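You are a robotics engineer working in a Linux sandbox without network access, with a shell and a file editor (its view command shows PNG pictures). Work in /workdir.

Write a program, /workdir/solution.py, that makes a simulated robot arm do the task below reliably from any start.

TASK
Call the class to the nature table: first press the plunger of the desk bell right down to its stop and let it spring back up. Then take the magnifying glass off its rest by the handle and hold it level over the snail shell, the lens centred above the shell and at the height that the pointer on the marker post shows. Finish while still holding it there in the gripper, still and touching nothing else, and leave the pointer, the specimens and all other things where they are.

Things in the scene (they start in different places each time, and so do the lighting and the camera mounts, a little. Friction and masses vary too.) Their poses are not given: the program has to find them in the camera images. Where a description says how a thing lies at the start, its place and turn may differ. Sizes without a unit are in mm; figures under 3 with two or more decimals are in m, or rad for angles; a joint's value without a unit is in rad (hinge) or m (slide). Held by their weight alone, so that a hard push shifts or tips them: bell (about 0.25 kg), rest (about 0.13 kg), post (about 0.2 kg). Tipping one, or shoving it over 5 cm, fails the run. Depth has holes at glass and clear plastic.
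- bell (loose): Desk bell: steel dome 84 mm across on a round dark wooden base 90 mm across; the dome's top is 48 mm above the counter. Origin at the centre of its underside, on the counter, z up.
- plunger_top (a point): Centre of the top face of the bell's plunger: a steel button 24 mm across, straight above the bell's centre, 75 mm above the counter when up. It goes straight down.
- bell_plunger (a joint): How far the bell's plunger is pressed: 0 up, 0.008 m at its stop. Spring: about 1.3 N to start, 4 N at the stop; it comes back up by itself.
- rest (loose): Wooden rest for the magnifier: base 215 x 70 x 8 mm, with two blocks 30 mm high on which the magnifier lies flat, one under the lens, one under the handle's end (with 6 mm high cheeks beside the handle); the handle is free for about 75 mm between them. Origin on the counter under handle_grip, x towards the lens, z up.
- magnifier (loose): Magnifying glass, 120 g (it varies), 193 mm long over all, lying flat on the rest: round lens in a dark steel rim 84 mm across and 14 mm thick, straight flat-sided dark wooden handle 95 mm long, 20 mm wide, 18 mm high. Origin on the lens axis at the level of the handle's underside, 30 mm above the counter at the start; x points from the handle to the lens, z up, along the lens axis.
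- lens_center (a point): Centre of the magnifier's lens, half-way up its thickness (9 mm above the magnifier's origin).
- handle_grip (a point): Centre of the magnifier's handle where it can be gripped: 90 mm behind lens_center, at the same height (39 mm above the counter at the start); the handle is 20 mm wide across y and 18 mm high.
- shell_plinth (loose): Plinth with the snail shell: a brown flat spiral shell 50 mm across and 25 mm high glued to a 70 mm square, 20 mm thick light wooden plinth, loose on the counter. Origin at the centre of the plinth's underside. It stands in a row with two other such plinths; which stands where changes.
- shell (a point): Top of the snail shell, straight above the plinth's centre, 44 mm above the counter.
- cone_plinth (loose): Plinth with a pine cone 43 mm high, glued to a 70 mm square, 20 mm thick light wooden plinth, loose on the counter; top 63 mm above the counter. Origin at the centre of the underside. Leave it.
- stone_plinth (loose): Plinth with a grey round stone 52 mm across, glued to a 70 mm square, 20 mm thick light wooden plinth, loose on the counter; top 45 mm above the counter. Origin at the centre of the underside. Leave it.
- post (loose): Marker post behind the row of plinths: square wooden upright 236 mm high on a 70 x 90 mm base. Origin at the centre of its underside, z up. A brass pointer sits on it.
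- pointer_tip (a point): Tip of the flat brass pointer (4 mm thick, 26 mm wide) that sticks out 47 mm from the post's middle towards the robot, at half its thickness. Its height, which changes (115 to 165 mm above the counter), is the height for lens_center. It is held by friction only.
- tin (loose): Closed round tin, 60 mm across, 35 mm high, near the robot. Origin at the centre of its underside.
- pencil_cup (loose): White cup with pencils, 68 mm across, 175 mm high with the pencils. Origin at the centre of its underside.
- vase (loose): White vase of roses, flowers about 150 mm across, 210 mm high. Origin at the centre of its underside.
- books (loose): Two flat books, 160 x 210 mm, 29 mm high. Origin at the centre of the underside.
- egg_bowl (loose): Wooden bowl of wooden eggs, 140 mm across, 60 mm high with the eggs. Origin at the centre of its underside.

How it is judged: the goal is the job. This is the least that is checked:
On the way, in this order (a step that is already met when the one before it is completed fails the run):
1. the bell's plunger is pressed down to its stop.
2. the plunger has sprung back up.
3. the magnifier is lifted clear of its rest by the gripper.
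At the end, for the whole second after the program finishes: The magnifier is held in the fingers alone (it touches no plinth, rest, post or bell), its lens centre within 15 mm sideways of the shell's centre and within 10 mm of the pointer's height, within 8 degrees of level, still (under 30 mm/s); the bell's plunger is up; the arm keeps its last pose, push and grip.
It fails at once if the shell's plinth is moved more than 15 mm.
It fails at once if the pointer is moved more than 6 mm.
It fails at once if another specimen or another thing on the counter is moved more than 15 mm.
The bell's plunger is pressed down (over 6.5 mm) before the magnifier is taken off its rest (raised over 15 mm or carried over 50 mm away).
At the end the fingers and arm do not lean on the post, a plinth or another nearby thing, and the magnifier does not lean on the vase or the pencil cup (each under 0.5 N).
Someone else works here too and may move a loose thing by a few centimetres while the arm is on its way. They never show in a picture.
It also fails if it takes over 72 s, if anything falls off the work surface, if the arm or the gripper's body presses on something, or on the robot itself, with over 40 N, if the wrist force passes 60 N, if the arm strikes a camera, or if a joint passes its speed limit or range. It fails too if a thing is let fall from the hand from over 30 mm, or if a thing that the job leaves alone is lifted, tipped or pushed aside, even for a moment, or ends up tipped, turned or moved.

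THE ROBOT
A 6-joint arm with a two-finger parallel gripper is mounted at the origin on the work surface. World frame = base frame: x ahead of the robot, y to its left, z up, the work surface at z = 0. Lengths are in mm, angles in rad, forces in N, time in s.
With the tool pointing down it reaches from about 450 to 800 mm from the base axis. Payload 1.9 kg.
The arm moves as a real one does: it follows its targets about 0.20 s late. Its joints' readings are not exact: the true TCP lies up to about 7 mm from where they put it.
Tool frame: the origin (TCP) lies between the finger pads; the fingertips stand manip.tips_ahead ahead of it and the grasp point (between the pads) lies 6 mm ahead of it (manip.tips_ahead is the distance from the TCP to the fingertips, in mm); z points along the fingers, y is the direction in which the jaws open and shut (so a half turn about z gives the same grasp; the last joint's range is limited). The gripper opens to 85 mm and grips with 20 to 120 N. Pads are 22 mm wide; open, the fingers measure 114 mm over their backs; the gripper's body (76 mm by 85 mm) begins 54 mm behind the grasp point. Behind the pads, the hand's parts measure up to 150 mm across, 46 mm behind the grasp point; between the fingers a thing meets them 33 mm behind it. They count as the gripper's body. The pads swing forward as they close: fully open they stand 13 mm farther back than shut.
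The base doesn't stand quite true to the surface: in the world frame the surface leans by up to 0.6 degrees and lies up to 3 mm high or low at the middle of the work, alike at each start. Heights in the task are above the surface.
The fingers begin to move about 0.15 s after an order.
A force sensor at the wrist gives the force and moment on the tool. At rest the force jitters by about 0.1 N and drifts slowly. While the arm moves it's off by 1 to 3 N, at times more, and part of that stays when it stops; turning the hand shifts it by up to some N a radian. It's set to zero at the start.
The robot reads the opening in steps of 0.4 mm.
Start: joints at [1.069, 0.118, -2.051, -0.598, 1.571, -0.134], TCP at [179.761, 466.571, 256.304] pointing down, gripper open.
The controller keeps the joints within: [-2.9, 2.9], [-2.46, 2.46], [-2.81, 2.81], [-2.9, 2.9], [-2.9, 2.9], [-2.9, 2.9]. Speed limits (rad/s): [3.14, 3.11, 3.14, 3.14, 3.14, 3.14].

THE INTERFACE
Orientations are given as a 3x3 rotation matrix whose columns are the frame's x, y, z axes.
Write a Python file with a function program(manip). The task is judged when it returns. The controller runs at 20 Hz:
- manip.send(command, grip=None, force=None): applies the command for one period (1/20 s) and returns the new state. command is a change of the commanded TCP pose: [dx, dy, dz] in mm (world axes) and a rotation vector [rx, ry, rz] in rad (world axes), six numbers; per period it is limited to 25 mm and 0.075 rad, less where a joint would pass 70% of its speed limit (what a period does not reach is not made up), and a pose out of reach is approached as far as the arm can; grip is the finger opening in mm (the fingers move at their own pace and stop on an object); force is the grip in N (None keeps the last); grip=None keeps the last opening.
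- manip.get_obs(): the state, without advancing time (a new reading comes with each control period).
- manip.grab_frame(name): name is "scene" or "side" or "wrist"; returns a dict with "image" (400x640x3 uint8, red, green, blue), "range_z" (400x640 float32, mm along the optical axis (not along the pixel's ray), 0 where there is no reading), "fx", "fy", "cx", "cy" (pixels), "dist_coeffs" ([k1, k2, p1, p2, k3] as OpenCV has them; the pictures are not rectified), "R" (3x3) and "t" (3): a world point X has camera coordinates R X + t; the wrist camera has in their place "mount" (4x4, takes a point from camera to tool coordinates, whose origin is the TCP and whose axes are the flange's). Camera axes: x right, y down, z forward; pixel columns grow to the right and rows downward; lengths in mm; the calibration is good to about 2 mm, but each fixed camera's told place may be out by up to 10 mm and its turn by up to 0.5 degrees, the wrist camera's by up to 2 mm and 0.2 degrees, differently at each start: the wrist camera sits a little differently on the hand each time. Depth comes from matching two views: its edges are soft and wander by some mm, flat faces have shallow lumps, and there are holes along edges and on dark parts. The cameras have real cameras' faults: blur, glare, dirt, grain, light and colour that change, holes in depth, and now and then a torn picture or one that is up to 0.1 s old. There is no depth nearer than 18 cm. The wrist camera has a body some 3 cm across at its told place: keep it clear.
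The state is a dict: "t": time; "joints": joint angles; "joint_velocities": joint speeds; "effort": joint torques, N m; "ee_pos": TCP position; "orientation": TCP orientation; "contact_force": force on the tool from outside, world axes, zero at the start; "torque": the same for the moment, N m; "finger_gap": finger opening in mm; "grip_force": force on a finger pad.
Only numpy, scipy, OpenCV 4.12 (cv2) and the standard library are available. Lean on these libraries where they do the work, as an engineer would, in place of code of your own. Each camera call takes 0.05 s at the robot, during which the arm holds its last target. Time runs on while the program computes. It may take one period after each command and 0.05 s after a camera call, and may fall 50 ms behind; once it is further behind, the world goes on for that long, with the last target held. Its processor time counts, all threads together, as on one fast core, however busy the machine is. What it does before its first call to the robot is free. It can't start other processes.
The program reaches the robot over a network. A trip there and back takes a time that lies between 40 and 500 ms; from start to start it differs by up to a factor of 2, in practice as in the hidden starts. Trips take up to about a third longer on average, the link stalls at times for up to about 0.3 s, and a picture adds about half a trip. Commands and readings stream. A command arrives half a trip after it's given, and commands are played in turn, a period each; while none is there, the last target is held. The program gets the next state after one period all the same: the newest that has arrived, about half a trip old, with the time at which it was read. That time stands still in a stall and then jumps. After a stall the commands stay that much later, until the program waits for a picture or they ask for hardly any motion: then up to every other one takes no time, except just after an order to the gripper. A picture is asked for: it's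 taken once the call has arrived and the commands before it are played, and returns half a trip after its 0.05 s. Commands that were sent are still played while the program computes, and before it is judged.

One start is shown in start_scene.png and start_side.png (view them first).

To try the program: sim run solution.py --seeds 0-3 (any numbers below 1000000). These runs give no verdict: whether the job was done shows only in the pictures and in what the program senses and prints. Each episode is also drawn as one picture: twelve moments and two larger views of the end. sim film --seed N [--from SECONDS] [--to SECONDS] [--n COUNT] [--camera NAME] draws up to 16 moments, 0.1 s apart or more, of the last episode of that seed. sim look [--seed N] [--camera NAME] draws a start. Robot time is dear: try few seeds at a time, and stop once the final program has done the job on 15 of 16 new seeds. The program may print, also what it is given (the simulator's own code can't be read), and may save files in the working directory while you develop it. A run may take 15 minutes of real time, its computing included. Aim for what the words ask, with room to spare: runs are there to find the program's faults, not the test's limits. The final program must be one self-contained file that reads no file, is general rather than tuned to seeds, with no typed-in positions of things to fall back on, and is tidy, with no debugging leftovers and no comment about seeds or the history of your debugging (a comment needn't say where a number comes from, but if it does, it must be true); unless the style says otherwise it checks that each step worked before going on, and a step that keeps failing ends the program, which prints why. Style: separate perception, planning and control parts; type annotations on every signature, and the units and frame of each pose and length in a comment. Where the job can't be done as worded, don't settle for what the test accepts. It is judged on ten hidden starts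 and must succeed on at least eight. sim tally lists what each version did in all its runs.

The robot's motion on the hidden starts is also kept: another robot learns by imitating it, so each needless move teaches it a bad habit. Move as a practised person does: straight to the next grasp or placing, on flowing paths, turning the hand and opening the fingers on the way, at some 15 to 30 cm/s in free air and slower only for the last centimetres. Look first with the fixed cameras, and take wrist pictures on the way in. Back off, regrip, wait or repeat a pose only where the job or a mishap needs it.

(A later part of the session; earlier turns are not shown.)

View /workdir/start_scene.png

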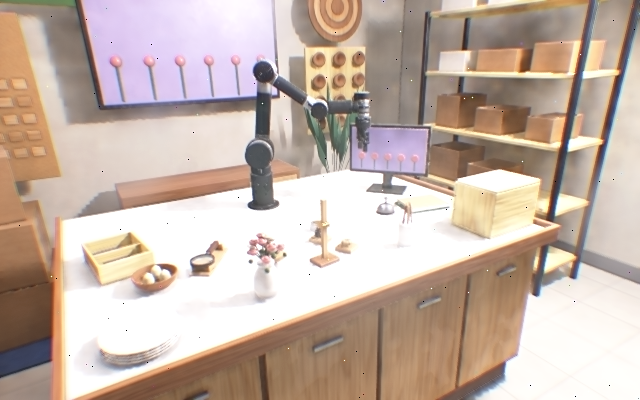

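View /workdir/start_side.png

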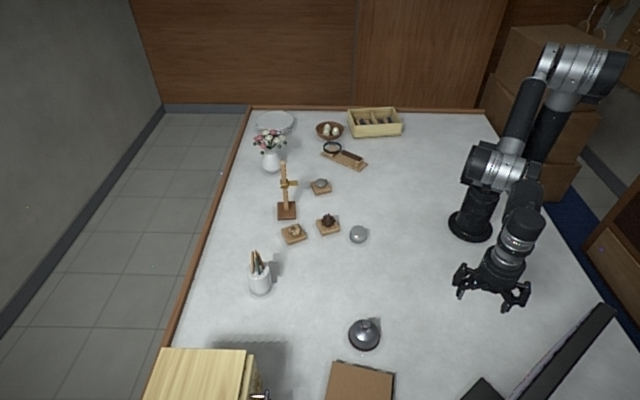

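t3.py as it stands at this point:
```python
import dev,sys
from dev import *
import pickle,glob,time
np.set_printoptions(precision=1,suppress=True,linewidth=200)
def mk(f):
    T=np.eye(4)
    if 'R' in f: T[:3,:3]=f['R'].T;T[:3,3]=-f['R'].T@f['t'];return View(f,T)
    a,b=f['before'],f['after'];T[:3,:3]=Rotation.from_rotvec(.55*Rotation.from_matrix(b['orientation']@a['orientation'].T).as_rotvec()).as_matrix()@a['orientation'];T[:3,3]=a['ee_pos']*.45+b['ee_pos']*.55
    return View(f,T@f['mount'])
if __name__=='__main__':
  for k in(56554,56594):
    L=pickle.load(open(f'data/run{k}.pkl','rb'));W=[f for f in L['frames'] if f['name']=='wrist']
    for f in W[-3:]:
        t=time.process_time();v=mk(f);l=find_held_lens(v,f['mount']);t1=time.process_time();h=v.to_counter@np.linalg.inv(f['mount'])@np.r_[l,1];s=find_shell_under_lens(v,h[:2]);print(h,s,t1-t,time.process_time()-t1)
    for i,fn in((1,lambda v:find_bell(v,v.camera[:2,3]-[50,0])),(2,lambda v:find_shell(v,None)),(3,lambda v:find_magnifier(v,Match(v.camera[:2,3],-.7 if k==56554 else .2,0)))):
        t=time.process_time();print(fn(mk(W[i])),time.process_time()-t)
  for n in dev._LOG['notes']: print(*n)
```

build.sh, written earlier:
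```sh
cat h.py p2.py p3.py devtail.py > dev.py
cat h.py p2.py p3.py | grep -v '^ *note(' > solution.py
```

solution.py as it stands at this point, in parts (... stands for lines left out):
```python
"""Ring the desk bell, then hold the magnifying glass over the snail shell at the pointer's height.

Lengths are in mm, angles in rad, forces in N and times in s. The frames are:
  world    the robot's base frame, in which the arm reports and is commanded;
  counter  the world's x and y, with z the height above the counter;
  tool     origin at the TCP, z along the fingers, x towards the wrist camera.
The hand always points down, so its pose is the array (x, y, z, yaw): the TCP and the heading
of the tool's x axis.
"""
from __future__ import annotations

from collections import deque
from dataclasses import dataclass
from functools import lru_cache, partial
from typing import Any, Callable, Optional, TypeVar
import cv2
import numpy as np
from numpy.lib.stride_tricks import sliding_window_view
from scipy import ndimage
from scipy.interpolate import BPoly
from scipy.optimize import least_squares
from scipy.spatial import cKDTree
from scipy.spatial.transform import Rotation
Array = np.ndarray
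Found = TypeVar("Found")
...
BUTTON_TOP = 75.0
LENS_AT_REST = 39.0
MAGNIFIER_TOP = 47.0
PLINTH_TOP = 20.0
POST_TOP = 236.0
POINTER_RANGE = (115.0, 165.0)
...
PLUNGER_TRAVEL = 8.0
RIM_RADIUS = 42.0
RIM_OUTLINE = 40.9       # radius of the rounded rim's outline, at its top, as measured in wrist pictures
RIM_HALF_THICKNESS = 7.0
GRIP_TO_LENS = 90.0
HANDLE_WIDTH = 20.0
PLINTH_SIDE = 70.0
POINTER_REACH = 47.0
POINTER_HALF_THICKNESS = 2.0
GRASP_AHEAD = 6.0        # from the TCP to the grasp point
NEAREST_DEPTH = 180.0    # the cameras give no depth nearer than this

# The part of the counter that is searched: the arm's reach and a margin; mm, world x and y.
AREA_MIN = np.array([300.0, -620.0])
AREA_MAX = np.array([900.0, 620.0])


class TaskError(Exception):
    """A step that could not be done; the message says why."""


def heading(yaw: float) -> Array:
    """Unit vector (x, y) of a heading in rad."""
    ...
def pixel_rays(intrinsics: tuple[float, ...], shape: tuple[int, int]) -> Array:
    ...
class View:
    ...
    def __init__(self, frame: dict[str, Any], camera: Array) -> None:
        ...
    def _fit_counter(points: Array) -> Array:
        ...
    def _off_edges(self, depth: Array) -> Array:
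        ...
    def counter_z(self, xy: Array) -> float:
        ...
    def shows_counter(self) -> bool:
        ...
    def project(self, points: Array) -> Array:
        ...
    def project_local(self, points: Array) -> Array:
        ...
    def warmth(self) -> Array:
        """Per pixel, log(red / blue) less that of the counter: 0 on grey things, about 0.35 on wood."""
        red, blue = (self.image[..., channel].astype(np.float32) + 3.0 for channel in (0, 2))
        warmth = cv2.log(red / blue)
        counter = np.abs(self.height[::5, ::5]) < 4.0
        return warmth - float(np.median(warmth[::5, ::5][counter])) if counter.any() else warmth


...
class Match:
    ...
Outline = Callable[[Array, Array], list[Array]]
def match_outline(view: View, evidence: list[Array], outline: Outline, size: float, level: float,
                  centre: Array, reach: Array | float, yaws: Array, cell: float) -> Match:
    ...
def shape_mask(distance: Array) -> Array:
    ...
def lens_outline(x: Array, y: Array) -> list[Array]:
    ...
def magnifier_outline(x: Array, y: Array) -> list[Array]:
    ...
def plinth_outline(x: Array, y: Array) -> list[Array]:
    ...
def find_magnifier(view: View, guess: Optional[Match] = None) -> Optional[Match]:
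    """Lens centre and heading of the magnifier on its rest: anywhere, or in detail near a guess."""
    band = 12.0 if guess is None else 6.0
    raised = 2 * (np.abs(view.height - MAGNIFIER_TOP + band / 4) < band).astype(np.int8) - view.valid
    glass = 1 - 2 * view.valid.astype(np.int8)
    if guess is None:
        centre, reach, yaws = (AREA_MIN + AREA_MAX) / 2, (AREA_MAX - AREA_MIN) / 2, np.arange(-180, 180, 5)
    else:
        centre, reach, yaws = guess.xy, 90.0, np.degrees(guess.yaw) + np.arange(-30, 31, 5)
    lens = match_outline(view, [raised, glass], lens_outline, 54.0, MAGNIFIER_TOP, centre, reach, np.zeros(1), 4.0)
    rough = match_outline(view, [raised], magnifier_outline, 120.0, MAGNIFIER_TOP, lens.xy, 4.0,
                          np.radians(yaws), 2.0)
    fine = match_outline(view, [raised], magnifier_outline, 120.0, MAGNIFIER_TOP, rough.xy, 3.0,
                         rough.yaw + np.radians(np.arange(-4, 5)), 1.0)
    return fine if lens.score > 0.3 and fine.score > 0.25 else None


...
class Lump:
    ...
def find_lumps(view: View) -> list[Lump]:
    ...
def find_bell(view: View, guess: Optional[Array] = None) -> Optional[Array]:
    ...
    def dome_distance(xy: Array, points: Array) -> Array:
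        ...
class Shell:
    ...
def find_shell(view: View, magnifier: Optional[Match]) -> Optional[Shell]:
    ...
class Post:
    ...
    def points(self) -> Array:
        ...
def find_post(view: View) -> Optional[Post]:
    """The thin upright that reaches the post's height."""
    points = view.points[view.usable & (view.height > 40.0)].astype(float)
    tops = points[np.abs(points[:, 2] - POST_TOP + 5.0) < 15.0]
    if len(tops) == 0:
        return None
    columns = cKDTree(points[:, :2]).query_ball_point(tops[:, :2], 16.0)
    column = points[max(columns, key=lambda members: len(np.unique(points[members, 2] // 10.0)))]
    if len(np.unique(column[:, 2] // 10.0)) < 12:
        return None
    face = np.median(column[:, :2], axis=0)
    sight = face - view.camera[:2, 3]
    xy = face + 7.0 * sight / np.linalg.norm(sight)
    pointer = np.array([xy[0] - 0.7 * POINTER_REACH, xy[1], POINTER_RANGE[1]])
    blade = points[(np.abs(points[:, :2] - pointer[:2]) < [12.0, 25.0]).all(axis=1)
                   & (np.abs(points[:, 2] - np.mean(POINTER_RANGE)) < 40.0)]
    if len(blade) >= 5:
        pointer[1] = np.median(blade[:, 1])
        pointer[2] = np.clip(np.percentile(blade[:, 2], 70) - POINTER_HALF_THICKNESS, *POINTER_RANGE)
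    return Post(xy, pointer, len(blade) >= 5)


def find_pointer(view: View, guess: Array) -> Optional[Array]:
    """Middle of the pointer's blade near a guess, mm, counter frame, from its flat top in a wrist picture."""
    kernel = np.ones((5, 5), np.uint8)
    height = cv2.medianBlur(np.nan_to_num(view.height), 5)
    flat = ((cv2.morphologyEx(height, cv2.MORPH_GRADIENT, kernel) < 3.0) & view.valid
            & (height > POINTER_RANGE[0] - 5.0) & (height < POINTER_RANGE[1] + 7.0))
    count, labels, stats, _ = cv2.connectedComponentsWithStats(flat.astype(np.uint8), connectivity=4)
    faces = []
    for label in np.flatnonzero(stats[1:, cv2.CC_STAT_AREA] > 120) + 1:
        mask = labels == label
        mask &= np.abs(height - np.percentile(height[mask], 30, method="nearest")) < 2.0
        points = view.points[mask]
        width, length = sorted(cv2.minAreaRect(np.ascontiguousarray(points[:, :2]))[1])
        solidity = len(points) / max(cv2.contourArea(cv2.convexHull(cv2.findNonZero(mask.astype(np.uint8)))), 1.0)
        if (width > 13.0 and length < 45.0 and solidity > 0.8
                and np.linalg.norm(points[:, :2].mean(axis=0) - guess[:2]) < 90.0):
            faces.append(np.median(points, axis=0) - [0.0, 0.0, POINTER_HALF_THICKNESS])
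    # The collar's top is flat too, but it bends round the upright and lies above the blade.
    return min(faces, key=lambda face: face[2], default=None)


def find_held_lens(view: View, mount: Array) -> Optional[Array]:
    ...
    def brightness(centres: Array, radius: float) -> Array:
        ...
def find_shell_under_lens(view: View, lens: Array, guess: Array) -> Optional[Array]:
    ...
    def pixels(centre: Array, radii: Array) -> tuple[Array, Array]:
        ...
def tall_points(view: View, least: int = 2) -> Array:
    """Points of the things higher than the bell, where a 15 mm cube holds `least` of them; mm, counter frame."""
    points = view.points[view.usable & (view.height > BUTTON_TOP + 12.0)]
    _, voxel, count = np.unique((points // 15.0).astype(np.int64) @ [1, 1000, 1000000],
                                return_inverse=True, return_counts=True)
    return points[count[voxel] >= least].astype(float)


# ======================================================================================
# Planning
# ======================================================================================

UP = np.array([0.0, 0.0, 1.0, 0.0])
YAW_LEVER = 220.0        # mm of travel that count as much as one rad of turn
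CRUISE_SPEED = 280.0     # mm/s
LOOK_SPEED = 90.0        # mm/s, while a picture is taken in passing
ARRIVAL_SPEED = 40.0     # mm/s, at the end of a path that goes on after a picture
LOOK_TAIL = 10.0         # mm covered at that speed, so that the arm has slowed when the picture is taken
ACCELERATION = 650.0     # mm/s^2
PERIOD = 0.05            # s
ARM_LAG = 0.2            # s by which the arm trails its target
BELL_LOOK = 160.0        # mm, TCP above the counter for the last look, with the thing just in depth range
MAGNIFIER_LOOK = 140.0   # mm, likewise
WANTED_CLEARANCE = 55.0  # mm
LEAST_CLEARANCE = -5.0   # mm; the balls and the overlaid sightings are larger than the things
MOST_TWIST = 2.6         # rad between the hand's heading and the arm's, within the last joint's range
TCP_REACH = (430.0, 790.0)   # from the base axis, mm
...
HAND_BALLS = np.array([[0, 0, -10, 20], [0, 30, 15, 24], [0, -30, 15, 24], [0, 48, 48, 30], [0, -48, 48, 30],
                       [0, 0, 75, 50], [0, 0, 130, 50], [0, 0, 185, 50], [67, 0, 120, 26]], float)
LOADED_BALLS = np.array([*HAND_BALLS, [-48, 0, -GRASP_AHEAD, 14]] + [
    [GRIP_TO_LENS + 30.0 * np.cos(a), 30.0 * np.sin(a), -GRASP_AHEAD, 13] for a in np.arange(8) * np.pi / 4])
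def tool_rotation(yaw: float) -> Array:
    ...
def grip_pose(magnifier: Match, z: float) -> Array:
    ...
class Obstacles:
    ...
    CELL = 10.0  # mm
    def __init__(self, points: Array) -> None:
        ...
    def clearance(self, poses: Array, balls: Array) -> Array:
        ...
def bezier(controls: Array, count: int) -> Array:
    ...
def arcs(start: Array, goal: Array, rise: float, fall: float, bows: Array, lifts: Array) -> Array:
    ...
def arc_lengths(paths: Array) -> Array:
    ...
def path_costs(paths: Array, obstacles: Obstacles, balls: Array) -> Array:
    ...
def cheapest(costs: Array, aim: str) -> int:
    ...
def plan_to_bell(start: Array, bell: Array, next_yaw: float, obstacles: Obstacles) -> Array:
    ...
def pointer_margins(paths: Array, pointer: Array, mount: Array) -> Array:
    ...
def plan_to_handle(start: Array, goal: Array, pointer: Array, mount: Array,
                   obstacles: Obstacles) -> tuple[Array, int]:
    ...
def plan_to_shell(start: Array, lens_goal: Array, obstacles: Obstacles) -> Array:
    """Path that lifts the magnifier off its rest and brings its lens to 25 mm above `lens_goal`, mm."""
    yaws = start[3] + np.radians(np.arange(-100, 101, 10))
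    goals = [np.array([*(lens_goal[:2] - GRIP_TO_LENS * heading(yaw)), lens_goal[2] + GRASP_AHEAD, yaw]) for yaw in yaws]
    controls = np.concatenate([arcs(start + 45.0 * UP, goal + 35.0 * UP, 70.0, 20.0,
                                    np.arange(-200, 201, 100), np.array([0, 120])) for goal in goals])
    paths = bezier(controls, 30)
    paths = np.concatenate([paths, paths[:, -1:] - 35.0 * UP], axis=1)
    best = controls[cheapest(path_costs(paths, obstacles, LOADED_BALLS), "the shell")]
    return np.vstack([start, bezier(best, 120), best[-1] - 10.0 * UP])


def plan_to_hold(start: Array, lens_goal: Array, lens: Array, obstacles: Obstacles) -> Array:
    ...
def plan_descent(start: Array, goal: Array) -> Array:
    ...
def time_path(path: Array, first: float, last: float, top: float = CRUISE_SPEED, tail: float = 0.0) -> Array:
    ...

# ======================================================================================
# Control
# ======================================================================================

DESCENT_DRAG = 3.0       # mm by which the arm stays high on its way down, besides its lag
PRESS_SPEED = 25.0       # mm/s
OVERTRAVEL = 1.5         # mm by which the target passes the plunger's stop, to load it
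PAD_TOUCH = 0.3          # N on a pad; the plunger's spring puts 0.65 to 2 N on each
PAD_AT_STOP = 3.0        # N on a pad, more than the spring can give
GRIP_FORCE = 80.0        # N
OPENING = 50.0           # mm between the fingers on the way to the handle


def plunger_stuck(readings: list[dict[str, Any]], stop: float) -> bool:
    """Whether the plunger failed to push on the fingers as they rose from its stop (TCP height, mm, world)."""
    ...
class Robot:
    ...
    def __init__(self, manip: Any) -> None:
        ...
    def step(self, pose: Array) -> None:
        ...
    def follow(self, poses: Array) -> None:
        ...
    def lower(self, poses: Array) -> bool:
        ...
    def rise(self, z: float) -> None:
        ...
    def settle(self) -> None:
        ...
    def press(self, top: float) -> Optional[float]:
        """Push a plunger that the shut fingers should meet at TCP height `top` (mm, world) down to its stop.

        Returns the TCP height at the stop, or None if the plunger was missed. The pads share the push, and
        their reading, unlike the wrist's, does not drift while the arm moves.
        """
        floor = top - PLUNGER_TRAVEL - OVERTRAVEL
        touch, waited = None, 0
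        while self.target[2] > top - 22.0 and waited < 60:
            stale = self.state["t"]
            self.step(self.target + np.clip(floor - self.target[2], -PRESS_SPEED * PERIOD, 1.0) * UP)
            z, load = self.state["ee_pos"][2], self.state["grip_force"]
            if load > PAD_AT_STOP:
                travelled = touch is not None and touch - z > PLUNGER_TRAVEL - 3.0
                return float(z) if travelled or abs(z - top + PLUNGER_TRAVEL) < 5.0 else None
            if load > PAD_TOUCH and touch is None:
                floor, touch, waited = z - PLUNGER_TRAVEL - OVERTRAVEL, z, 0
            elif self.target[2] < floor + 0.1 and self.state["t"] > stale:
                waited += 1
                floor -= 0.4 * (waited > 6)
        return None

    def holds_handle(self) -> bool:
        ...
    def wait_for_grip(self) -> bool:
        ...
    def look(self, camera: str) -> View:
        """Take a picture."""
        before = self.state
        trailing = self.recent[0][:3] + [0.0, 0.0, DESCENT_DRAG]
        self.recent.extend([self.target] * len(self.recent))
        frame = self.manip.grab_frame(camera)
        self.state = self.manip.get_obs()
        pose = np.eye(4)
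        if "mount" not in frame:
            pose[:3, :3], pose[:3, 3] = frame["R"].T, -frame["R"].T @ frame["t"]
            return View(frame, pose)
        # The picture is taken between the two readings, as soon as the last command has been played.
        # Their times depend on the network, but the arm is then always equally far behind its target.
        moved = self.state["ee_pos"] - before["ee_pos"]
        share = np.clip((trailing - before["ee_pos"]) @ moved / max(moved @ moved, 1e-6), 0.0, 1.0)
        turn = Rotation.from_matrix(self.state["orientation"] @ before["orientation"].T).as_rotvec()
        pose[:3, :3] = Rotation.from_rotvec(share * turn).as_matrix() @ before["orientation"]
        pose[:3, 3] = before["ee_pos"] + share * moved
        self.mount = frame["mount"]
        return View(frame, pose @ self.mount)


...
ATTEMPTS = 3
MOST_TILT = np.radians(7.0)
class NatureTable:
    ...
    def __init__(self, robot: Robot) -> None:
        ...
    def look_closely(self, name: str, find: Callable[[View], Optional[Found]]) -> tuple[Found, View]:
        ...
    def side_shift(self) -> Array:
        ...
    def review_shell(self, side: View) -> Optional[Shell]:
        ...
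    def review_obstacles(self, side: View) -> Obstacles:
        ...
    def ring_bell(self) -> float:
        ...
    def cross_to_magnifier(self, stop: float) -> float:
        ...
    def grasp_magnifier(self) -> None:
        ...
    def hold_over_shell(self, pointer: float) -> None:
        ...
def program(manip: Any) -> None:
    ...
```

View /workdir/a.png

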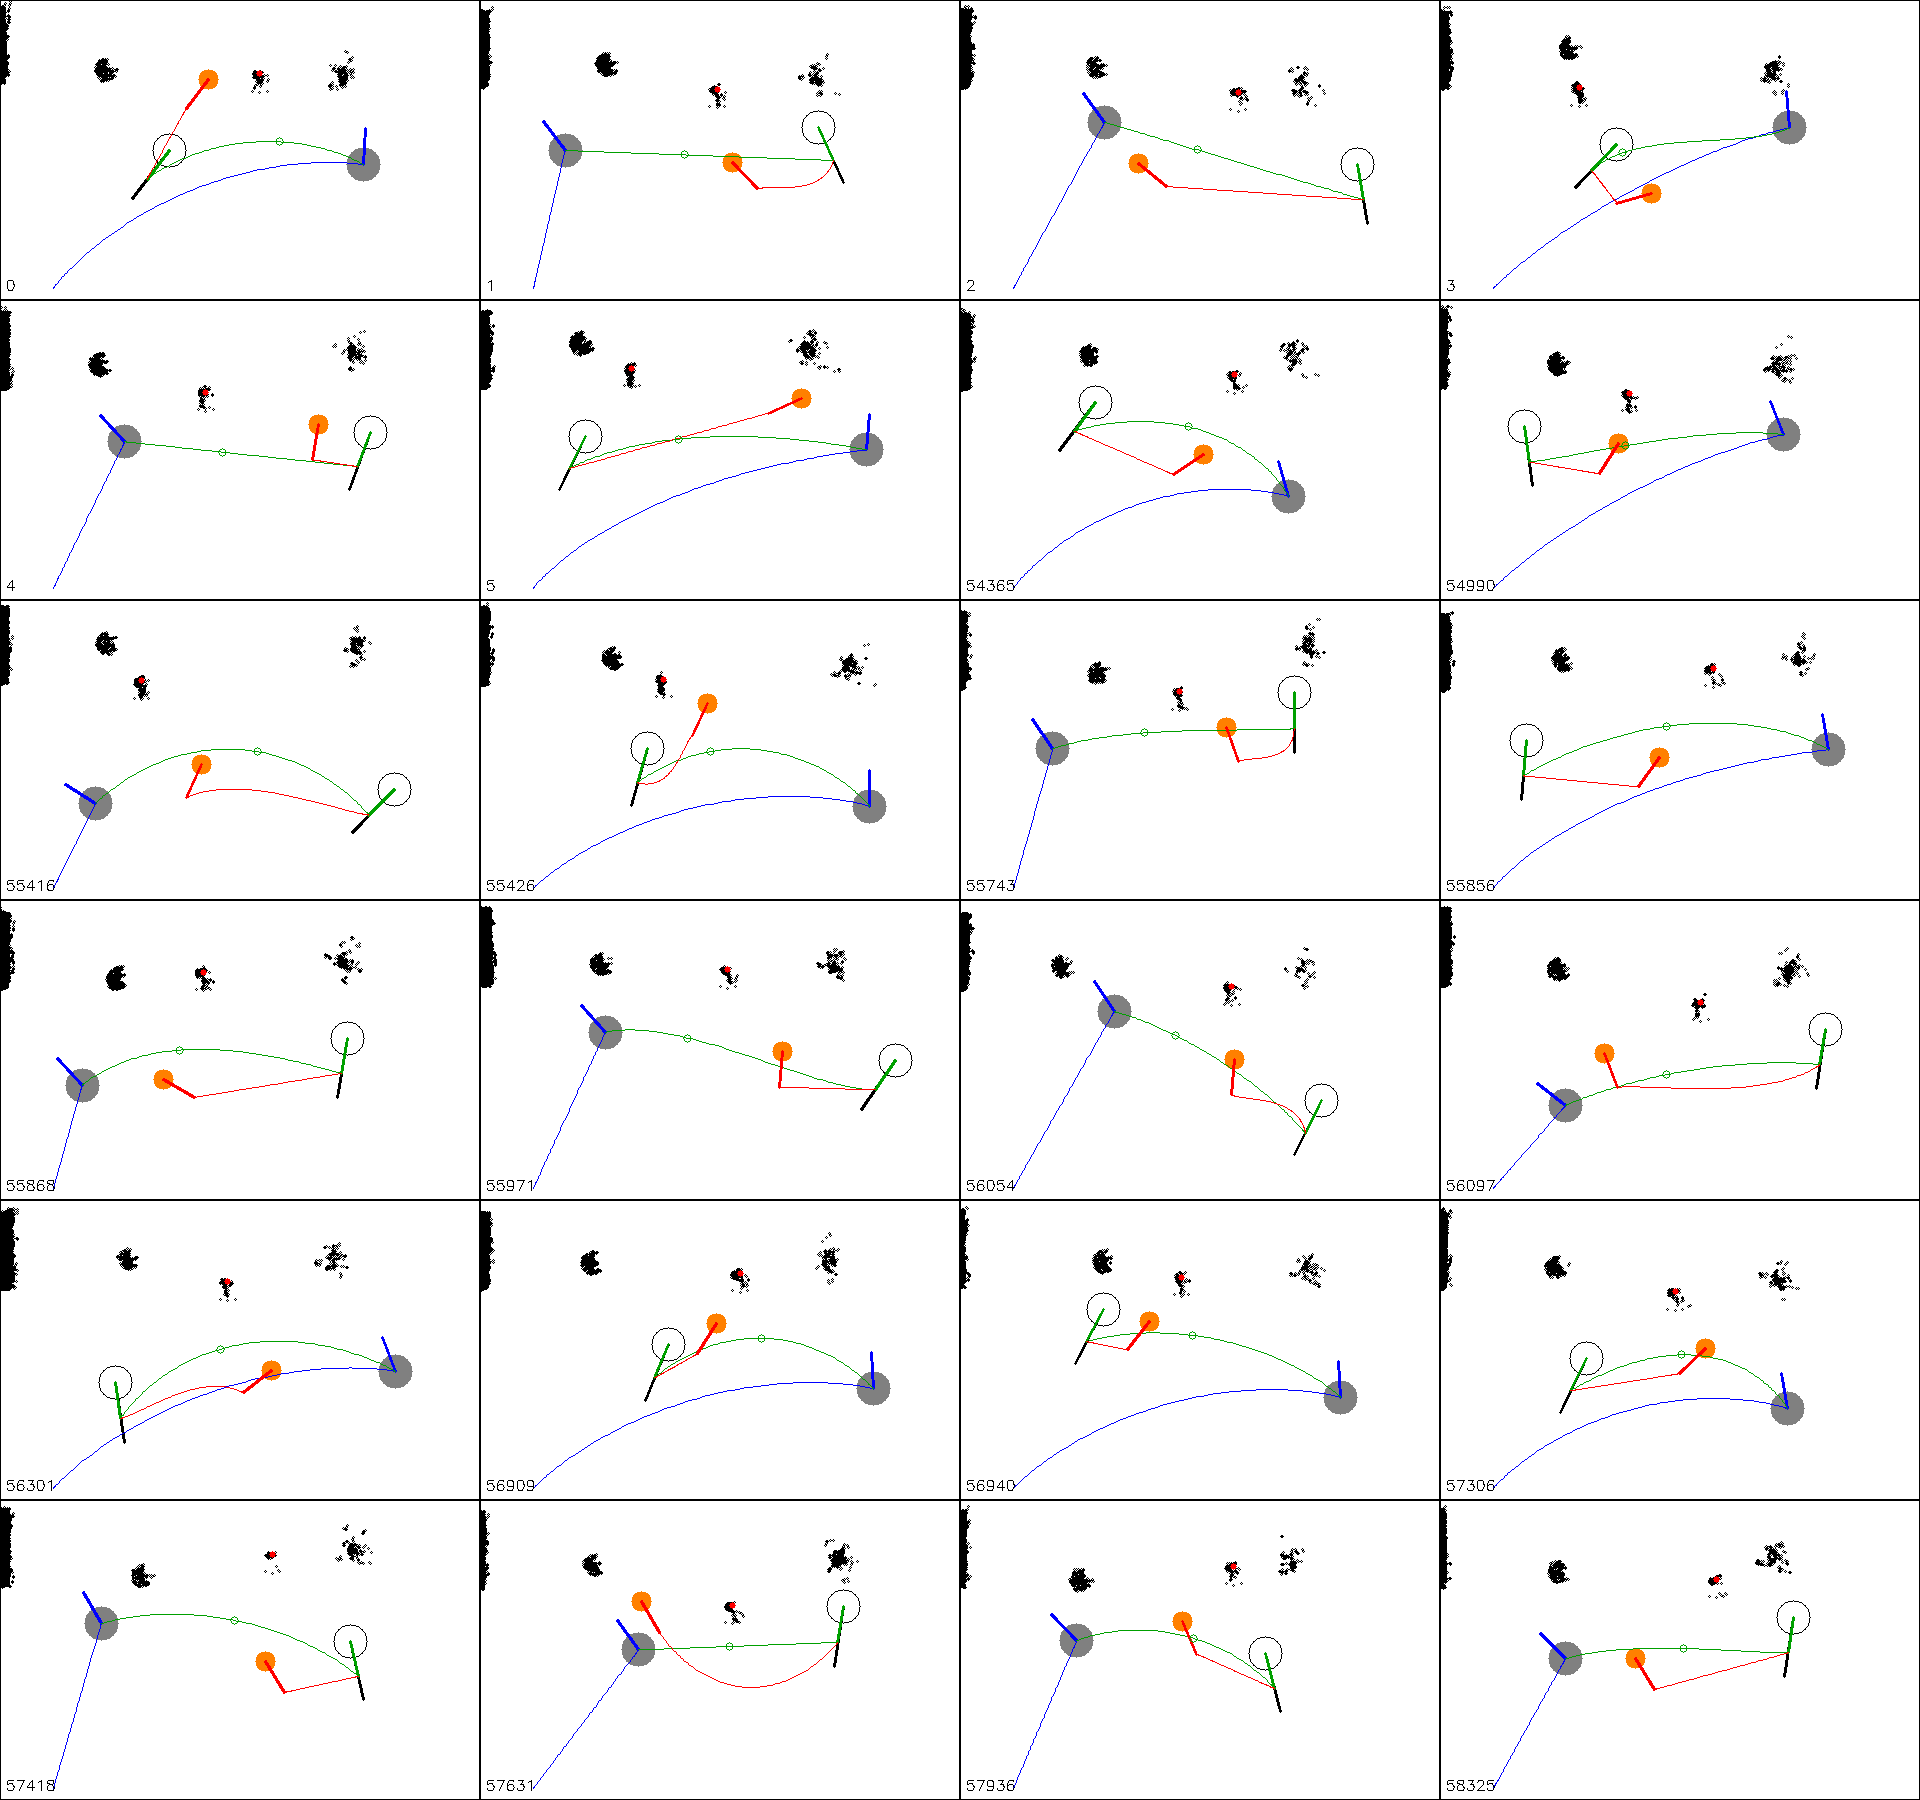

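```bash
cd /workdir; python3 - <<'E'
def rep(a,b):
    global s
    assert a in s,a
    s=s.replace(a,b)
s=open('h.py').read()
rep("AREA_MIN = np.array([300.0, -620.0])","AREA_MIN = np.array([240.0, -620.0])")
rep("AREA_MAX = np.array([900.0, 620.0])\n","AREA_MAX = np.array([900.0, 620.0])\nROBOT_ZONE = 300.0       # mm, world x; anything tall short of this is taken for the robot\n")
rep("about 0.35 on wood","0.3 or more on wood")
open('h.py','w').write(s)
s=open('p2.py').read()
rep("view.usable & (view.height > 40.0)]","view.usable & (view.height > 40.0) & (view.points[..., 0] > ROBOT_ZONE)]")
rep("view.usable & (view.height > BUTTON_TOP + 12.0)]","view.usable & (view.height > BUTTON_TOP + 12.0) & (view.points[..., 0] > ROBOT_ZONE)]")
rep('''    if len(tops) == 0:
        return None
    columns = cKDTree(points[:, :2]).query_ball_point(tops[:, :2], 16.0)
    column = points[max(columns, key=lambda members: len(np.unique(points[members, 2] // 10.0)))]
    if len(np.unique(column[:, 2] // 10.0)) < 12:
        return None
''','''    columns = [points[members] for members in cKDTree(points[:, :2]).query_ball_point(tops[:, :2], 16.0)]
    levels = [len(np.unique(column[:, 2] // 10.0)) * (column[:, 2].max() < POST_TOP + 20.0) for column in columns]
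    if max(levels, default=0) < 10:
        return None
    column = columns[int(np.argmax(levels))]
    note('post', max(levels))
''')
rep("solidity > 0.8\n","solidity > 0.65\n")
rep("    return fine if lens.score > 0.3 and fine.score > 0.25 else None","    return fine if lens.score > 0.25 and fine.score > (0.2 if guess is None else 0.35) else None")
rep('''    goals = [np.array([*(lens_goal[:2] - GRIP_TO_LENS * heading(yaw)), lens_goal[2] + GRASP_AHEAD, yaw]) for yaw in yaws]
''','''    goals = [np.r_[lens_goal - tool_rotation(yaw) @ [GRIP_TO_LENS, 0.0, GRASP_AHEAD], yaw] for yaw in yaws]
''')
rep("PAD_TOUCH = 0.3          # N on a pad; the plunger's spring puts 0.65 to 2 N on each\n","PAD_SPRING = (0.65, 2.0)  # N on a pad from the plunger's spring, at the start and the end of its travel\nPAD_TOUCH = 0.3          # N on a pad\n")
rep("                floor, touch, waited = z - PLUNGER_TRAVEL - OVERTRAVEL, z, 0\n","                remaining = np.interp(load, PAD_SPRING, (PLUNGER_TRAVEL, 0.0))\n                floor, touch, waited = z - remaining - OVERTRAVEL, z, 0\n")
rep("OVERTRAVEL = 1.5 ","OVERTRAVEL = 2.0 ")
rep("            stale = self.state[\"t\"]\n","            last_read = self.state[\"t\"]\n");rep("> stale:","> last_read:")
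rep("                floor -= 0.4 * (waited > 6)\n","                if waited > 6:    # the arm has caught up and met no stop: feel further down\n                    floor -= 0.4\n")
rep("        # Their times depend on the network, but the arm is then always equally far behind its target.","        # Their times depend on the network, but the arm's lag behind its target does not.")
rep("Path that lifts the magnifier off its rest and brings its lens to 25 mm above `lens_goal`, mm.","Path that lifts the magnifier off its rest and ends with its lens 25 mm above `lens_goal` (mm, world).")
rep("The hand always","The hand always") if False else None
rep("UP = np.array([0.0, 0.0, 1.0, 0.0])","# Hand poses are in the world frame. For free-air paths the counter frame is taken to be the same,\n# as the two differ by a few mm only.\nUP = np.array([0.0, 0.0, 1.0, 0.0])")
open('p2.py','w').write(s)
E
sh build.sh; cat > t8.py <<'E'
import dev
from t3 import *
for fn in sorted(glob.glob('data/run*'))+sorted(glob.glob('data/cap?????.pkl')):
    L=pickle.load(open(fn,'rb'));f=L['frames'][0] if 'frames' in L else L['side'];dev._LOG['notes'].clear();v=mk(f);p=find_post(v);m=find_magnifier(v);b=find_bell(v);s=find_shell(v,m);N={n[1]:n[2:] for n in dev._LOG['notes']}
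    raised=2*(np.abs(v.height-44)<12).astype(np.int8)-v.valid;gl=1-2*v.valid.astype(np.int8);u=v.project(np.r_[m.xy,47]).astype(int);gl[u[1]-15:u[1]+15,u[0]-18:u[0]+18]=-1
    sec=match_outline(v,[raised,gl],lens_outline,54,47,(AREA_MIN+AREA_MAX)/2,(AREA_MAX-AREA_MIN)/2,np.zeros(1),4.)
    o=''
    if 'frames' in L:
        W=[f for f in L['frames'] if f['name']=='wrist' and f['after']['ee_pos'][2]>200 and f['after']['t']>1 and f['after']['finger_gap']<5];o=find_pointer(mk(W[0]),p.pointer);o=(o[2].round(1).item(),[n[-1] for n in dev._LOG['notes'] if n[1]=='ptr'])
    else:
        v2=mk(L['scene']);m2=find_magnifier(v2);b2=find_bell(v2);p2=find_post(v2);s2=find_shell(v2,m);d=lambda a,c:None if a is None else int(np.linalg.norm(a-c))
        o=('scene',d(m2 and m2.xy,m.xy),d(b2,b),d(p2 and p2.xy,p.xy),d(s2 and s2.xy,s.xy))
    print(fn[5:13],'lens',N['mag'][0],'2nd %.2f'%sec.score,'post',N['post'][0],p.xy,'bell',b,'shell %.1f'%s.doubt,o)
E
python3 t8.py; awk 'length>120' solution.py; sed -n '/^class Lump/,/^class Robot/p' solution.py | head -330
```

```text
run54365 lens 0.59 2nd 0.19 post 19 [714.  -86.9] bell [ 409.  -221.7] shell 0.3 (157.5, ['0.52', '0.99'])
run54497 lens 0.61 2nd 0.21 post 20 [728.6 220.6] bell [ 525.1 -367. ] shell 1.1 (141.2, ['0.56', '0.98'])
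run54683 lens 0.53 2nd 0.18 post 19 [ 709.3 -114.1] bell [ 582.5 -286.7] shell 1.0 (142.6, ['1.01', '0.43', '1.0'])
run54775 lens 0.59 2nd 0.19 post 20 [ 707.7 -105.4] bell [ 367.4 -266.1] shell 0.7 (132.5, ['0.92'])
run54914 lens 0.5 2nd 0.20 post 20 [ 638.7 -169.1] bell [349.2 326.1] shell 0.6 (146.5, ['0.6', '0.95'])
run55310 lens 0.51 2nd 0.22 post 20 [677.2   6.9] bell [523.7 387.5] shell 1.2 (133.8, ['0.63', '0.98'])
run55416 lens 0.45 2nd 0.20 post 20 [698.2 245.8] bell [391.3 360.6] shell 0.0 (142.4, ['0.45', '1.1', '1.0'])
run55743 lens 0.43 2nd 0.20 post 20 [670.5  50.3] bell [527.9 367.7] shell 1.5 (139.9, ['0.44', '0.87', '1.01'])
run56398 lens 0.46 2nd 0.25 post 20 [668.9  85.3] bell [545.3 287.9] shell 0.2 (150.0, ['0.93', '0.65', '0.98'])
run56493 lens 0.61 2nd 0.25 post 20 [686.   33.8] bell [ 471.4 -284.7] shell 0.1 (152.8, ['1.08', '0.99'])
run56554 lens 0.6 2nd 0.21 post 20 [680.5 251.9] bell [ 581.1 -274.6] shell 1.6 (149.3, ['0.61', '0.95'])
run56594 lens 0.47 2nd 0.15 post 19 [669.5 -95.8] bell [594.2 238.2] shell 0.2 (140.3, ['0.71', '0.75'])
run57474 lens 0.63 2nd 0.26 post 19 [674.3  -2.8] bell [ 562.7 -235.5] shell 0.3 (118.7, ['0.53', '0.98'])
run57631 lens 0.44 2nd 0.20 post 18 [637.5 -31.8] bell [525.  203.2] shell 0.3 (134.4, ['0.99'])
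run57752 lens 0.44 2nd 0.19 post 19 [731.  100.8] bell [439.3 373. ] shell 2.1 (126.7, ['0.69', '0.98', '0.93'])
run58850 lens 0.56 2nd 0.18 post 19 [715.7 -49.9] bell [ 487.8 -308.7] shell 0.0 (124.8, ['0.54', '1.0'])
cap54365 lens 0.59 2nd 0.19 post 19 [714.  -86.9] bell [ 409.  -221.7] shell 0.3 ('scene', 10, None, 10, None)
cap54990 lens 0.58 2nd 0.19 post 20 [666.2 126.5] bell [ 562.8 -258.5] shell 0.1 ('scene', 36, None, 9, None)
cap55416 lens 0.45 2nd 0.20 post 20 [698.2 245.8] bell [391.3 360.6] shell 0.0 ('scene', 15, None, 23, 14)
cap55426 lens 0.63 2nd 0.22 post 20 [702.2 140.1] bell [ 384.3 -374.4] shell 1.0 ('scene', 18, None, 22, None)
cap55743 lens 0.43 2nd 0.20 post 20 [670.5  50.3] bell [527.9 367.7] shell 1.5 ('scene', None, None, 8, 16)
cap55856 lens 0.56 2nd 0.24 post 17 [729.  -83.1] bell [ 525.5 -371.5] shell 0.0 ('scene', 24, None, 4, None)
cap55868 lens 0.51 2nd 0.20 post 20 [719.8  91.7] bell [436.2 394.7] shell 0.8 ('scene', 8, None, 3, 16)
cap55971 lens 0.48 2nd 0.19 post 19 [726.  -19.5] bell [568.8 286.8] shell 1.0 ('scene', 11, 13, 13, None)
cap56054 lens 0.46 2nd 0.20 post 20 [682.8 -79.3] bell [621.  214.3] shell 0.1 ('scene', 20, 7, 5, 24)
cap56097 lens 0.46 2nd 0.16 post 20 [643.4 -52.4] bell [386.  286.2] shell 0.1 ('scene', 5, None, 7, 351)
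cap56301 lens 0.64 2nd 0.23 post 20 [695.6  30.7] bell [ 471.3 -388.2] shell 0.1 ('scene', None, 11, 12, None)
cap56909 lens 0.55 2nd 0.18 post 19 [716.6 -50.2] bell [ 428.6 -382.8] shell 0.1 ('scene', 442, 8, 6, None)
cap56940 lens 0.52 2nd 0.20 post 18 [706.1  46.2] bell [ 406.6 -351.9] shell 0.1 ('scene', 25, 3, 5, None)
cap57306 lens 0.53 2nd 0.22 post 17 [670.6  11.7] bell [ 378.5 -269.3] shell 2.6 ('scene', 23, 8, 10, 27)
cap57418 lens 0.55 2nd 0.22 post 19 [763.3 -81.3] bell [590.7 346.4] shell 0.1 ('scene', None, None, 17, None)
cap57631 lens 0.44 2nd 0.20 post 18 [637.5 -31.8] bell [525.  203.2] shell 0.3 ('scene', 18, None, 5, None)
cap57936 lens 0.4 2nd 0.15 post 20 [734.3 -84.4] bell [548.2 307.9] shell 1.3 ('scene', None, None, 16, None)
cap58325 lens 0.44 2nd 0.20 post 19 [702.3 -91.5] bell [502.5 286.5] shell 0.1 ('scene', 24, None, 9, None)
class Lump:
    """A low thing on the counter, as seen from above."""
    xy: Array           # centre, mm, counter frame
    top: float          # mm above the counter
    top_warmth: float   # colour of its upper part
    foot_warmth: float  # colour of what it stands on
    shade: float        # brightness of its upper part over that of what it stands on
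    crowding: float     # share of its surroundings that is higher than a plinth


def find_lumps(view: View) -> list[Lump]:
    """The peaks of the relief that are 26 to 90 mm high."""
    cell = 5.0
    seen = view.usable & (view.height > 8.0)
    stride = 1 + int(seen.sum()) // 15000
    points, warmth = view.points[seen][::stride], view.warmth()[seen][::stride]
    height, red = points[:, 2], view.image[..., 0][seen][::stride] + 1.0
    relief = np.zeros(((AREA_MAX - AREA_MIN) / cell).astype(int) + 1, np.float32)
    np.maximum.at(relief, tuple(((points[:, :2] - AREA_MIN) / cell).astype(int).T), height)
    relief = cv2.GaussianBlur(cv2.dilate(relief, np.ones((3, 3), np.uint8)), (0, 0), 1.6)
    peaks = (relief == cv2.dilate(relief, np.ones((13, 13), np.uint8))) & (relief > 26.0) & (relief < 90.0)
    lumps = []
    for peak in np.argwhere(peaks):
        xy = AREA_MIN + cell * (peak + 0.5)
        core = np.hypot(*(points[:, :2] - xy).T) < 20.0
        if core.sum() < 8:
            continue
        top = float(np.percentile(height[core], 92))
        upper = core & (height > min(top - 8.0, 36.0))
        xy = points[upper, :2].mean(axis=0).astype(float)
        radius = np.hypot(*(points[:, :2] - xy).T)
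        foot = (radius > 24.0) & (radius < 46.0) & (height > 11.0) & (height < 26.0)
        around = (radius > 32.0) & (radius < 55.0) & (height < 90.0)
        if foot.sum() >= 8 and around.any():
            lumps.append(Lump(xy, top, float(np.median(warmth[upper])), float(np.median(warmth[foot])),
                              float(np.median(red[upper]) / np.median(red[foot])),
                              float(np.mean(height[around] > 31.0))))
    return lumps


def find_bell(view: View, guess: Optional[Array] = None) -> Optional[Array]:
    """Centre (x, y) of the lump that best fits the bell's dome, anywhere or near a guess; mm, counter frame."""
    def dome_distance(xy: Array, points: Array) -> Array:
        radius = np.hypot(points[:, 0] - xy[0], points[:, 1] - xy[1])
        return (np.hypot(radius / 42.0, (points[:, 2] - 12.0) / 36.0) - 1.0) * 39.0

    cloud = view.points[view.usable & (view.height > 22.0) & (view.height < 47.0)].astype(float)
    best, least_error = None, 6.0 if guess is None else 1.5
    for lump in find_lumps(view):
        if guess is None and (lump.top < 54.0 or lump.top_warmth > 0.15 or lump.foot_warmth > 0.2):
            continue
        if guess is not None and (lump.top < 40.0 or lump.foot_warmth > 0.3 or np.linalg.norm(lump.xy - guess) > 90.0):
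            continue
        dome = cloud[np.hypot(*(cloud[:, :2] - lump.xy).T) < 48.0]
        if len(dome) < 40:
            continue
        fit = least_squares(dome_distance, lump.xy, loss="soft_l1", args=(dome[::1 + len(dome) // 1500],))
        error = float(np.median(np.abs(fit.fun)))
        if error < least_error:
            best, least_error = fit.x, error
    return best


@dataclass
class Shell:
    """A sighting of the snail shell."""
    xy: Array       # centre, mm, counter frame
    doubt: float    # squared deviation from what the shell looks like, in standard deviations


def find_shell(view: View, magnifier: Optional[Match]) -> Optional[Shell]:
    """The specimen that is as low as the stone and as light brown as its plinth, away from the rest."""
    best = None
    for lump in find_lumps(view):
        if magnifier is not None:
            along = np.clip((lump.xy - magnifier.xy) @ heading(magnifier.yaw), -150.0, 0.0)
            if np.linalg.norm(lump.xy - magnifier.xy - along * heading(magnifier.yaw)) < 55.0:
                continue
        deviations = [(lump.top - 43.5) / 2.0, min(lump.top_warmth / max(lump.foot_warmth, 0.05) - 1.0, 0.0) / 0.15,
                      min(lump.foot_warmth - 0.25, 0.0) / 0.05, min(lump.shade - 0.8, 0.0) / 0.1,
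                      lump.crowding / 0.05]
        doubt = float(np.sum(np.square(deviations)))
        if doubt < (11.0 if best is None else best.doubt):
            best = Shell(lump.xy, doubt)
    return best


@dataclass
class Post:
    """The marker post as a fixed camera sees it."""
    xy: Array           # middle of the upright, mm, counter frame
    pointer: Array      # middle of the pointer's blade, mm, counter frame
    pointer_seen: bool  # if not, the pointer is taken to face the robot, as high as it can be

    def points(self) -> Array:
        """Top of the upright and the places that the pointer's tip may take; mm, counter frame."""
        tips = [[*(self.xy - POINTER_REACH * heading(yaw)), self.pointer[2] + 10.0] for yaw in (-0.4, 0.0, 0.4)]
        return np.array([[*self.xy, POST_TOP], *tips])


def find_post(view: View) -> Optional[Post]:
    """The thin upright that reaches the post's height."""
    points = view.points[view.usable & (view.height > 40.0) & (view.points[..., 0] > ROBOT_ZONE)].astype(float)
    tops = points[np.abs(points[:, 2] - POST_TOP + 5.0) < 15.0]
    columns = [points[members] for members in cKDTree(points[:, :2]).query_ball_point(tops[:, :2], 16.0)]
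    levels = [len(np.unique(column[:, 2] // 10.0)) * (column[:, 2].max() < POST_TOP + 20.0) for column in columns]
    if max(levels, default=0) < 10:
        return None
    column = columns[int(np.argmax(levels))]
    face = np.median(column[:, :2], axis=0)
    sight = face - view.camera[:2, 3]
    xy = face + 7.0 * sight / np.linalg.norm(sight)
    pointer = np.array([xy[0] - 0.7 * POINTER_REACH, xy[1], POINTER_RANGE[1]])
    blade = points[(np.abs(points[:, :2] - pointer[:2]) < [12.0, 25.0]).all(axis=1)
                   & (np.abs(points[:, 2] - np.mean(POINTER_RANGE)) < 40.0)]
    if len(blade) >= 5:
        pointer[1] = np.median(blade[:, 1])
        pointer[2] = np.clip(np.percentile(blade[:, 2], 70) - POINTER_HALF_THICKNESS, *POINTER_RANGE)
    return Post(xy, pointer, len(blade) >= 5)


def find_pointer(view: View, guess: Array) -> Optional[Array]:
    """Middle of the pointer's blade near a guess, mm, counter frame, from its flat top in a wrist picture."""
    kernel = np.ones((5, 5), np.uint8)
    height = cv2.medianBlur(np.nan_to_num(view.height), 5)
    flat = ((cv2.morphologyEx(height, cv2.MORPH_GRADIENT, kernel) < 3.0) & view.valid
            & (height > POINTER_RANGE[0] - 5.0) & (height < POINTER_RANGE[1] + 7.0))
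    count, labels, stats, _ = cv2.connectedComponentsWithStats(flat.astype(np.uint8), connectivity=4)
    faces = []
    for label in np.flatnonzero(stats[1:, cv2.CC_STAT_AREA] > 120) + 1:
        mask = labels == label
        mask &= np.abs(height - np.percentile(height[mask], 30, method="nearest")) < 2.0
        points = view.points[mask]
        width, length = sorted(cv2.minAreaRect(np.ascontiguousarray(points[:, :2]))[1])
        solidity = len(points) / max(cv2.contourArea(cv2.convexHull(cv2.findNonZero(mask.astype(np.uint8)))), 1.0)
        if (width > 13.0 and length < 45.0 and solidity > 0.65
                and np.linalg.norm(points[:, :2].mean(axis=0) - guess[:2]) < 90.0):
            faces.append(np.median(points, axis=0) - [0.0, 0.0, POINTER_HALF_THICKNESS])
    # The collar's top is flat too, but it bends round the upright and lies above the blade.
    return min(faces, key=lambda face: face[2], default=None)


def find_held_lens(view: View, mount: Array) -> Optional[Array]:
    """Centre of the lens in the hand, mm, tool frame, from the dark rim's outer edge in a wrist picture.

    mount is the 4x4 pose that takes camera to tool coordinates, mm.
    """
    grey = cv2.GaussianBlur(cv2.cvtColor(view.image, cv2.COLOR_RGB2GRAY).astype(np.float32), (0, 0), 1.0)
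    light = cv2.log(grey + 5.0)
    angles = np.radians(np.r_[66:166:4, -66:-166:-4])    # the part that is in view, without the handle
    circle = np.column_stack([np.cos(angles), np.sin(angles), np.zeros(len(angles))])
    lattice = np.mgrid[-5:6, -2:3, -5:6].reshape(3, -1).T
    centre = np.array([GRIP_TO_LENS, 0.0, GRASP_AHEAD])

    def brightness(centres: Array, radius: float) -> Array:
        edge = centres[:, None] + radius * circle - [0.0, 0.0, RIM_HALF_THICKNESS]
        pixels = view.project_local((edge - mount[:3, 3]) @ mount[:3, :3]).astype(np.float32)
        return cv2.remap(light, pixels, None, cv2.INTER_LINEAR, borderMode=cv2.BORDER_REPLICATE)

    for step, width in ((2.5, 2.0), (1.0, 1.0), (0.3, 0.6)):
        centres = centre + step * lattice
        contrast = brightness(centres, RIM_OUTLINE + width) - brightness(centres, RIM_OUTLINE - width)
        best = int(np.argmax(np.tanh(contrast / 0.5).mean(axis=1)))
        centre = centres[best]
    return centre if np.mean(contrast[best] > 0.08) > 0.55 else None


def find_shell_under_lens(view: View, lens: Array, guess: Array) -> Optional[Array]:
    """Centre (x, y) of the shell's plinth near a guess, seen through the lens; all mm, counter frame.

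    Glass gives no depth and tints the picture, so the plinth is told from the counter by colour within it.
    """
    warmth = cv2.blur(view.warmth(), (3, 3))

    def pixels(centre: Array, radii: Array) -> tuple[Array, Array]:
        ring = np.array([centre + radius * np.r_[heading(angle), 0.0]
                         for radius in radii for angle in np.arange(0.0, 6.2, 0.2)])
        column, row = np.clip(view.project(ring).astype(int), 0, np.array(warmth.shape[::-1]) - 1).T
        return row, column

    counter, wood = np.percentile(warmth[pixels(lens, np.arange(6.0, 31.0, 3.0))], [20, 88])
    warmth = (warmth - float(counter)) / max(float(wood - counter), 0.1)
    evidence = [np.clip(2.5 * warmth - 1.25, -1.0, 1.0)]
    rough = match_outline(view, evidence, plinth_outline, 60.0, PLINTH_TOP, guess, 56.0,
                          np.radians(np.arange(0, 90, 10)), 4.0)
    fine = match_outline(view, evidence, plinth_outline, 60.0, PLINTH_TOP, rough.xy, 5.0,
                         rough.yaw + np.radians(np.arange(-8, 9, 2)), 1.0)
    top = pixels(np.r_[fine.xy, 40.0], np.array([6.0, 10.0, 14.0]))
    foot = pixels(np.r_[fine.xy, PLINTH_TOP], np.array([32.0]))
    shade = np.median(view.image[..., 0][top]) / (np.median(view.image[..., 0][foot]) + 1.0)
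    # The stone is grey and the pine cone is dark.
    return fine.xy if fine.score > 0.45 and np.median(warmth[top]) > 0.25 and shade > 0.65 else None


def tall_points(view: View, least: int = 2) -> Array:
    """Points of the things higher than the bell, where a 15 mm cube holds `least` of them; mm, counter frame."""
    points = view.points[view.usable & (view.height > BUTTON_TOP + 12.0) & (view.points[..., 0] > ROBOT_ZONE)]
    _, voxel, count = np.unique((points // 15.0).astype(np.int64) @ [1, 1000, 1000000],
                                return_inverse=True, return_counts=True)
    return points[count[voxel] >= least].astype(float)


# ======================================================================================
# Planning
# ======================================================================================

# Hand poses are in the world frame. For free-air paths the counter frame is taken to be the same,
# as the two differ by a few mm only.
UP = np.array([0.0, 0.0, 1.0, 0.0])
YAW_LEVER = 220.0        # mm of travel that count as much as one rad of turn
CRUISE_SPEED = 280.0     # mm/s
LOOK_SPEED = 90.0        # mm/s, while a picture is taken in passing
ARRIVAL_SPEED = 40.0     # mm/s, at the end of a path that goes on after a picture
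LOOK_TAIL = 10.0         # mm covered at that speed, so that the arm has slowed when the picture is taken
ACCELERATION = 650.0     # mm/s^2
PERIOD = 0.05            # s
ARM_LAG = 0.2            # s by which the arm trails its target
BELL_LOOK = 160.0        # mm, TCP above the counter for the last look, with the thing just in depth range
MAGNIFIER_LOOK = 140.0   # mm, likewise
WANTED_CLEARANCE = 55.0  # mm
LEAST_CLEARANCE = -5.0   # mm; the balls and the overlaid sightings are larger than the things
MOST_TWIST = 2.6         # rad between the hand's heading and the arm's, within the last joint's range
TCP_REACH = (430.0, 790.0)   # from the base axis, mm

# Balls (ahead, left, up, radius) that cover the hand, without and with the magnifier; mm from the TCP.
HAND_BALLS = np.array([[0, 0, -10, 20], [0, 30, 15, 24], [0, -30, 15, 24], [0, 48, 48, 30], [0, -48, 48, 30],
                       [0, 0, 75, 50], [0, 0, 130, 50], [0, 0, 185, 50], [67, 0, 120, 26]], float)
LOADED_BALLS = np.array([*HAND_BALLS, [-48, 0, -GRASP_AHEAD, 14]] + [
    [GRIP_TO_LENS + 30.0 * np.cos(a), 30.0 * np.sin(a), -GRASP_AHEAD, 13] for a in np.arange(8) * np.pi / 4])


def tool_rotation(yaw: float) -> Array:
    """Orientation in the world of the hand pointing down with its x axis on this heading."""
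    cos, sin = heading(yaw)
    return np.array([[cos, sin, 0.0], [sin, -cos, 0.0], [0.0, 0.0, -1.0]])


def grip_pose(magnifier: Match, z: float) -> Array:
    """Hand pose over the middle of the handle, camera towards the lens, with the TCP at height z; mm, world."""
    return np.array([*(magnifier.xy - GRIP_TO_LENS * heading(magnifier.yaw)), z, magnifier.yaw])


class Obstacles:
    """Distance to the tall things, each taken as solid down to the counter."""

    CELL = 10.0  # mm

    def __init__(self, points: Array) -> None:
        """points: mm, counter frame."""
        points = points[np.all((points[:, :2] > AREA_MIN) & (points[:, :2] < AREA_MAX), axis=1)]
        tops = np.zeros(((AREA_MAX - AREA_MIN) / self.CELL).astype(int) + 2)
        np.maximum.at(tops, tuple(np.rint((points[:, :2] - AREA_MIN) / self.CELL).astype(int).T), points[:, 2])
        levels = np.arange(0.0, 380.0, self.CELL)
        self.distance = ndimage.distance_transform_edt(levels >= tops[..., None], sampling=self.CELL)

    def clearance(self, poses: Array, balls: Array) -> Array:
        """Least gap, mm, between the balls and any obstacle at each hand pose (..., 4)."""
        x, y, z, yaw = (poses[..., i, None] for i in range(4))
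        ahead, left, up, radius = balls.T
        centres = [x + ahead * np.cos(yaw) - left * np.sin(yaw) - AREA_MIN[0],
                   y + ahead * np.sin(yaw) + left * np.cos(yaw) - AREA_MIN[1], z + up]
        distance = ndimage.map_coordinates(self.distance, np.array(centres) / self.CELL, order=1, mode="nearest")
        return np.min(distance - radius, axis=-1)


def bezier(controls: Array, count: int) -> Array:
    """`count` poses along the Bezier curves with these control poses (..., n, 4)."""
    basis = BPoly(np.eye(controls.shape[-2])[:, None, :], [0.0, 1.0])(np.linspace(0.0, 1.0, count))
    return basis @ controls


def arcs(start: Array, goal: Array, rise: float, fall: float, bows: Array, lifts: Array) -> Array:
    """Control poses of curves from start to goal, with each early and late bow and extra height, mm.

    They leave upwards and arrive downwards, the more steeply the larger `rise` and `fall` (mm) are.
    """
    first, last = start + rise * UP, goal + fall * UP
    plain = np.array([start, first, first + (last - first) * 0.3, first + (last - first) * 0.7, last, goal])
    along = (goal - start)[:2] / max(np.linalg.norm((goal - start)[:2]), 1.0)
    early, late, lift = (grid.reshape(-1, 1) for grid in np.meshgrid(bows, bows, lifts))
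    sideways = np.array([-along[1], along[0], 0.0, 0.0])
    controls = np.tile(plain, (len(lift), 1, 1))
    controls[:, 2] += early * sideways + lift * UP
    controls[:, 3] += late * sideways + lift * UP
    return controls


def arc_lengths(paths: Array) -> Array:
    """Length, mm, of each step of the paths (..., n, 4), with the turn counted in."""
    return np.linalg.norm(np.diff(paths, axis=-2) * [1.0, 1.0, 1.0, YAW_LEVER], axis=-1)


def path_costs(paths: Array, obstacles: Obstacles, balls: Array) -> Array:
    """Length of each path (n, samples, 4), mm, with penalties for tight places and the limits of reach."""
    gaps = obstacles.clearance(paths, balls)
    travelled = np.pad(np.cumsum(arc_lengths(paths), axis=1), ((0, 0), (1, 0)))
    length = travelled[:, -1]
    # A tight start or goal cannot be helped: there the wanted gap narrows to what can be had.
    wanted = np.minimum(gaps[:, :1] + 0.5 * travelled, gaps[:, -1].max() + 0.5 * (length[:, None] - travelled))
    tight = np.maximum(np.minimum(wanted, WANTED_CLEARANCE) - gaps, 0.0) ** 2
    radius = np.hypot(paths[..., 0], paths[..., 1])
    beyond = np.maximum(TCP_REACH[0] - radius, 0.0) + np.maximum(radius - TCP_REACH[1], 0.0)
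    twist = np.abs(np.arctan2(paths[..., 1], paths[..., 0]) - paths[..., 3])
    blocked = (gaps.min(axis=1) < np.minimum(LEAST_CLEARANCE, gaps[:, 0] - 5.0)) | (twist.max(axis=1) > MOST_TWIST)
    costs = length + 0.4 * tight.max(axis=1) + tight.mean(axis=1) + 0.1 * beyond.max(axis=1) ** 2
    return np.where(blocked, np.inf, costs)


def cheapest(costs: Array, aim: str) -> int:
    """Index of the best path."""
    if not np.isfinite(costs.min()):
        raise TaskError(f"there is no free path to {aim}")
    return int(np.argmin(costs))


def plan_to_bell(start: Array, bell: Array, next_yaw: float, obstacles: Obstacles) -> Array:
    """Path from the hand pose `start` to the look above the bell at (x, y), turning towards `next_yaw`."""
    controls = np.concatenate([
        arcs(start, np.array([*bell, BELL_LOOK + 25.0, yaw]), 0.0, 60.0, np.arange(-160, 161, 80), np.array([0, 80]))
        for yaw in np.arctan2(bell[1], bell[0]) + np.radians(np.arange(-90, 91, 15))])
    paths = bezier(controls, 20)
    pressing = paths[:, -1:] - np.array([35.0, 80.0])[:, None] * UP
    costs = path_costs(np.concatenate([paths, pressing], axis=1), obstacles, HAND_BALLS)
    best = controls[cheapest(costs + 60.0 * np.abs(controls[:, -1, 3] - next_yaw), "the bell")]
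    return np.vstack([bezier(best, 120), best[-1] - 25.0 * UP])


def pointer_margins(paths: Array, pointer: Array, mount: Array) -> Array:
    """How far the pointer (mm, counter frame) is inside the wrist camera's depth field at each hand pose, mm."""
    dx, dy, dz = np.moveaxis(pointer + [0.0, 0.0, 5.0] - paths[..., :3], -1, 0)
```

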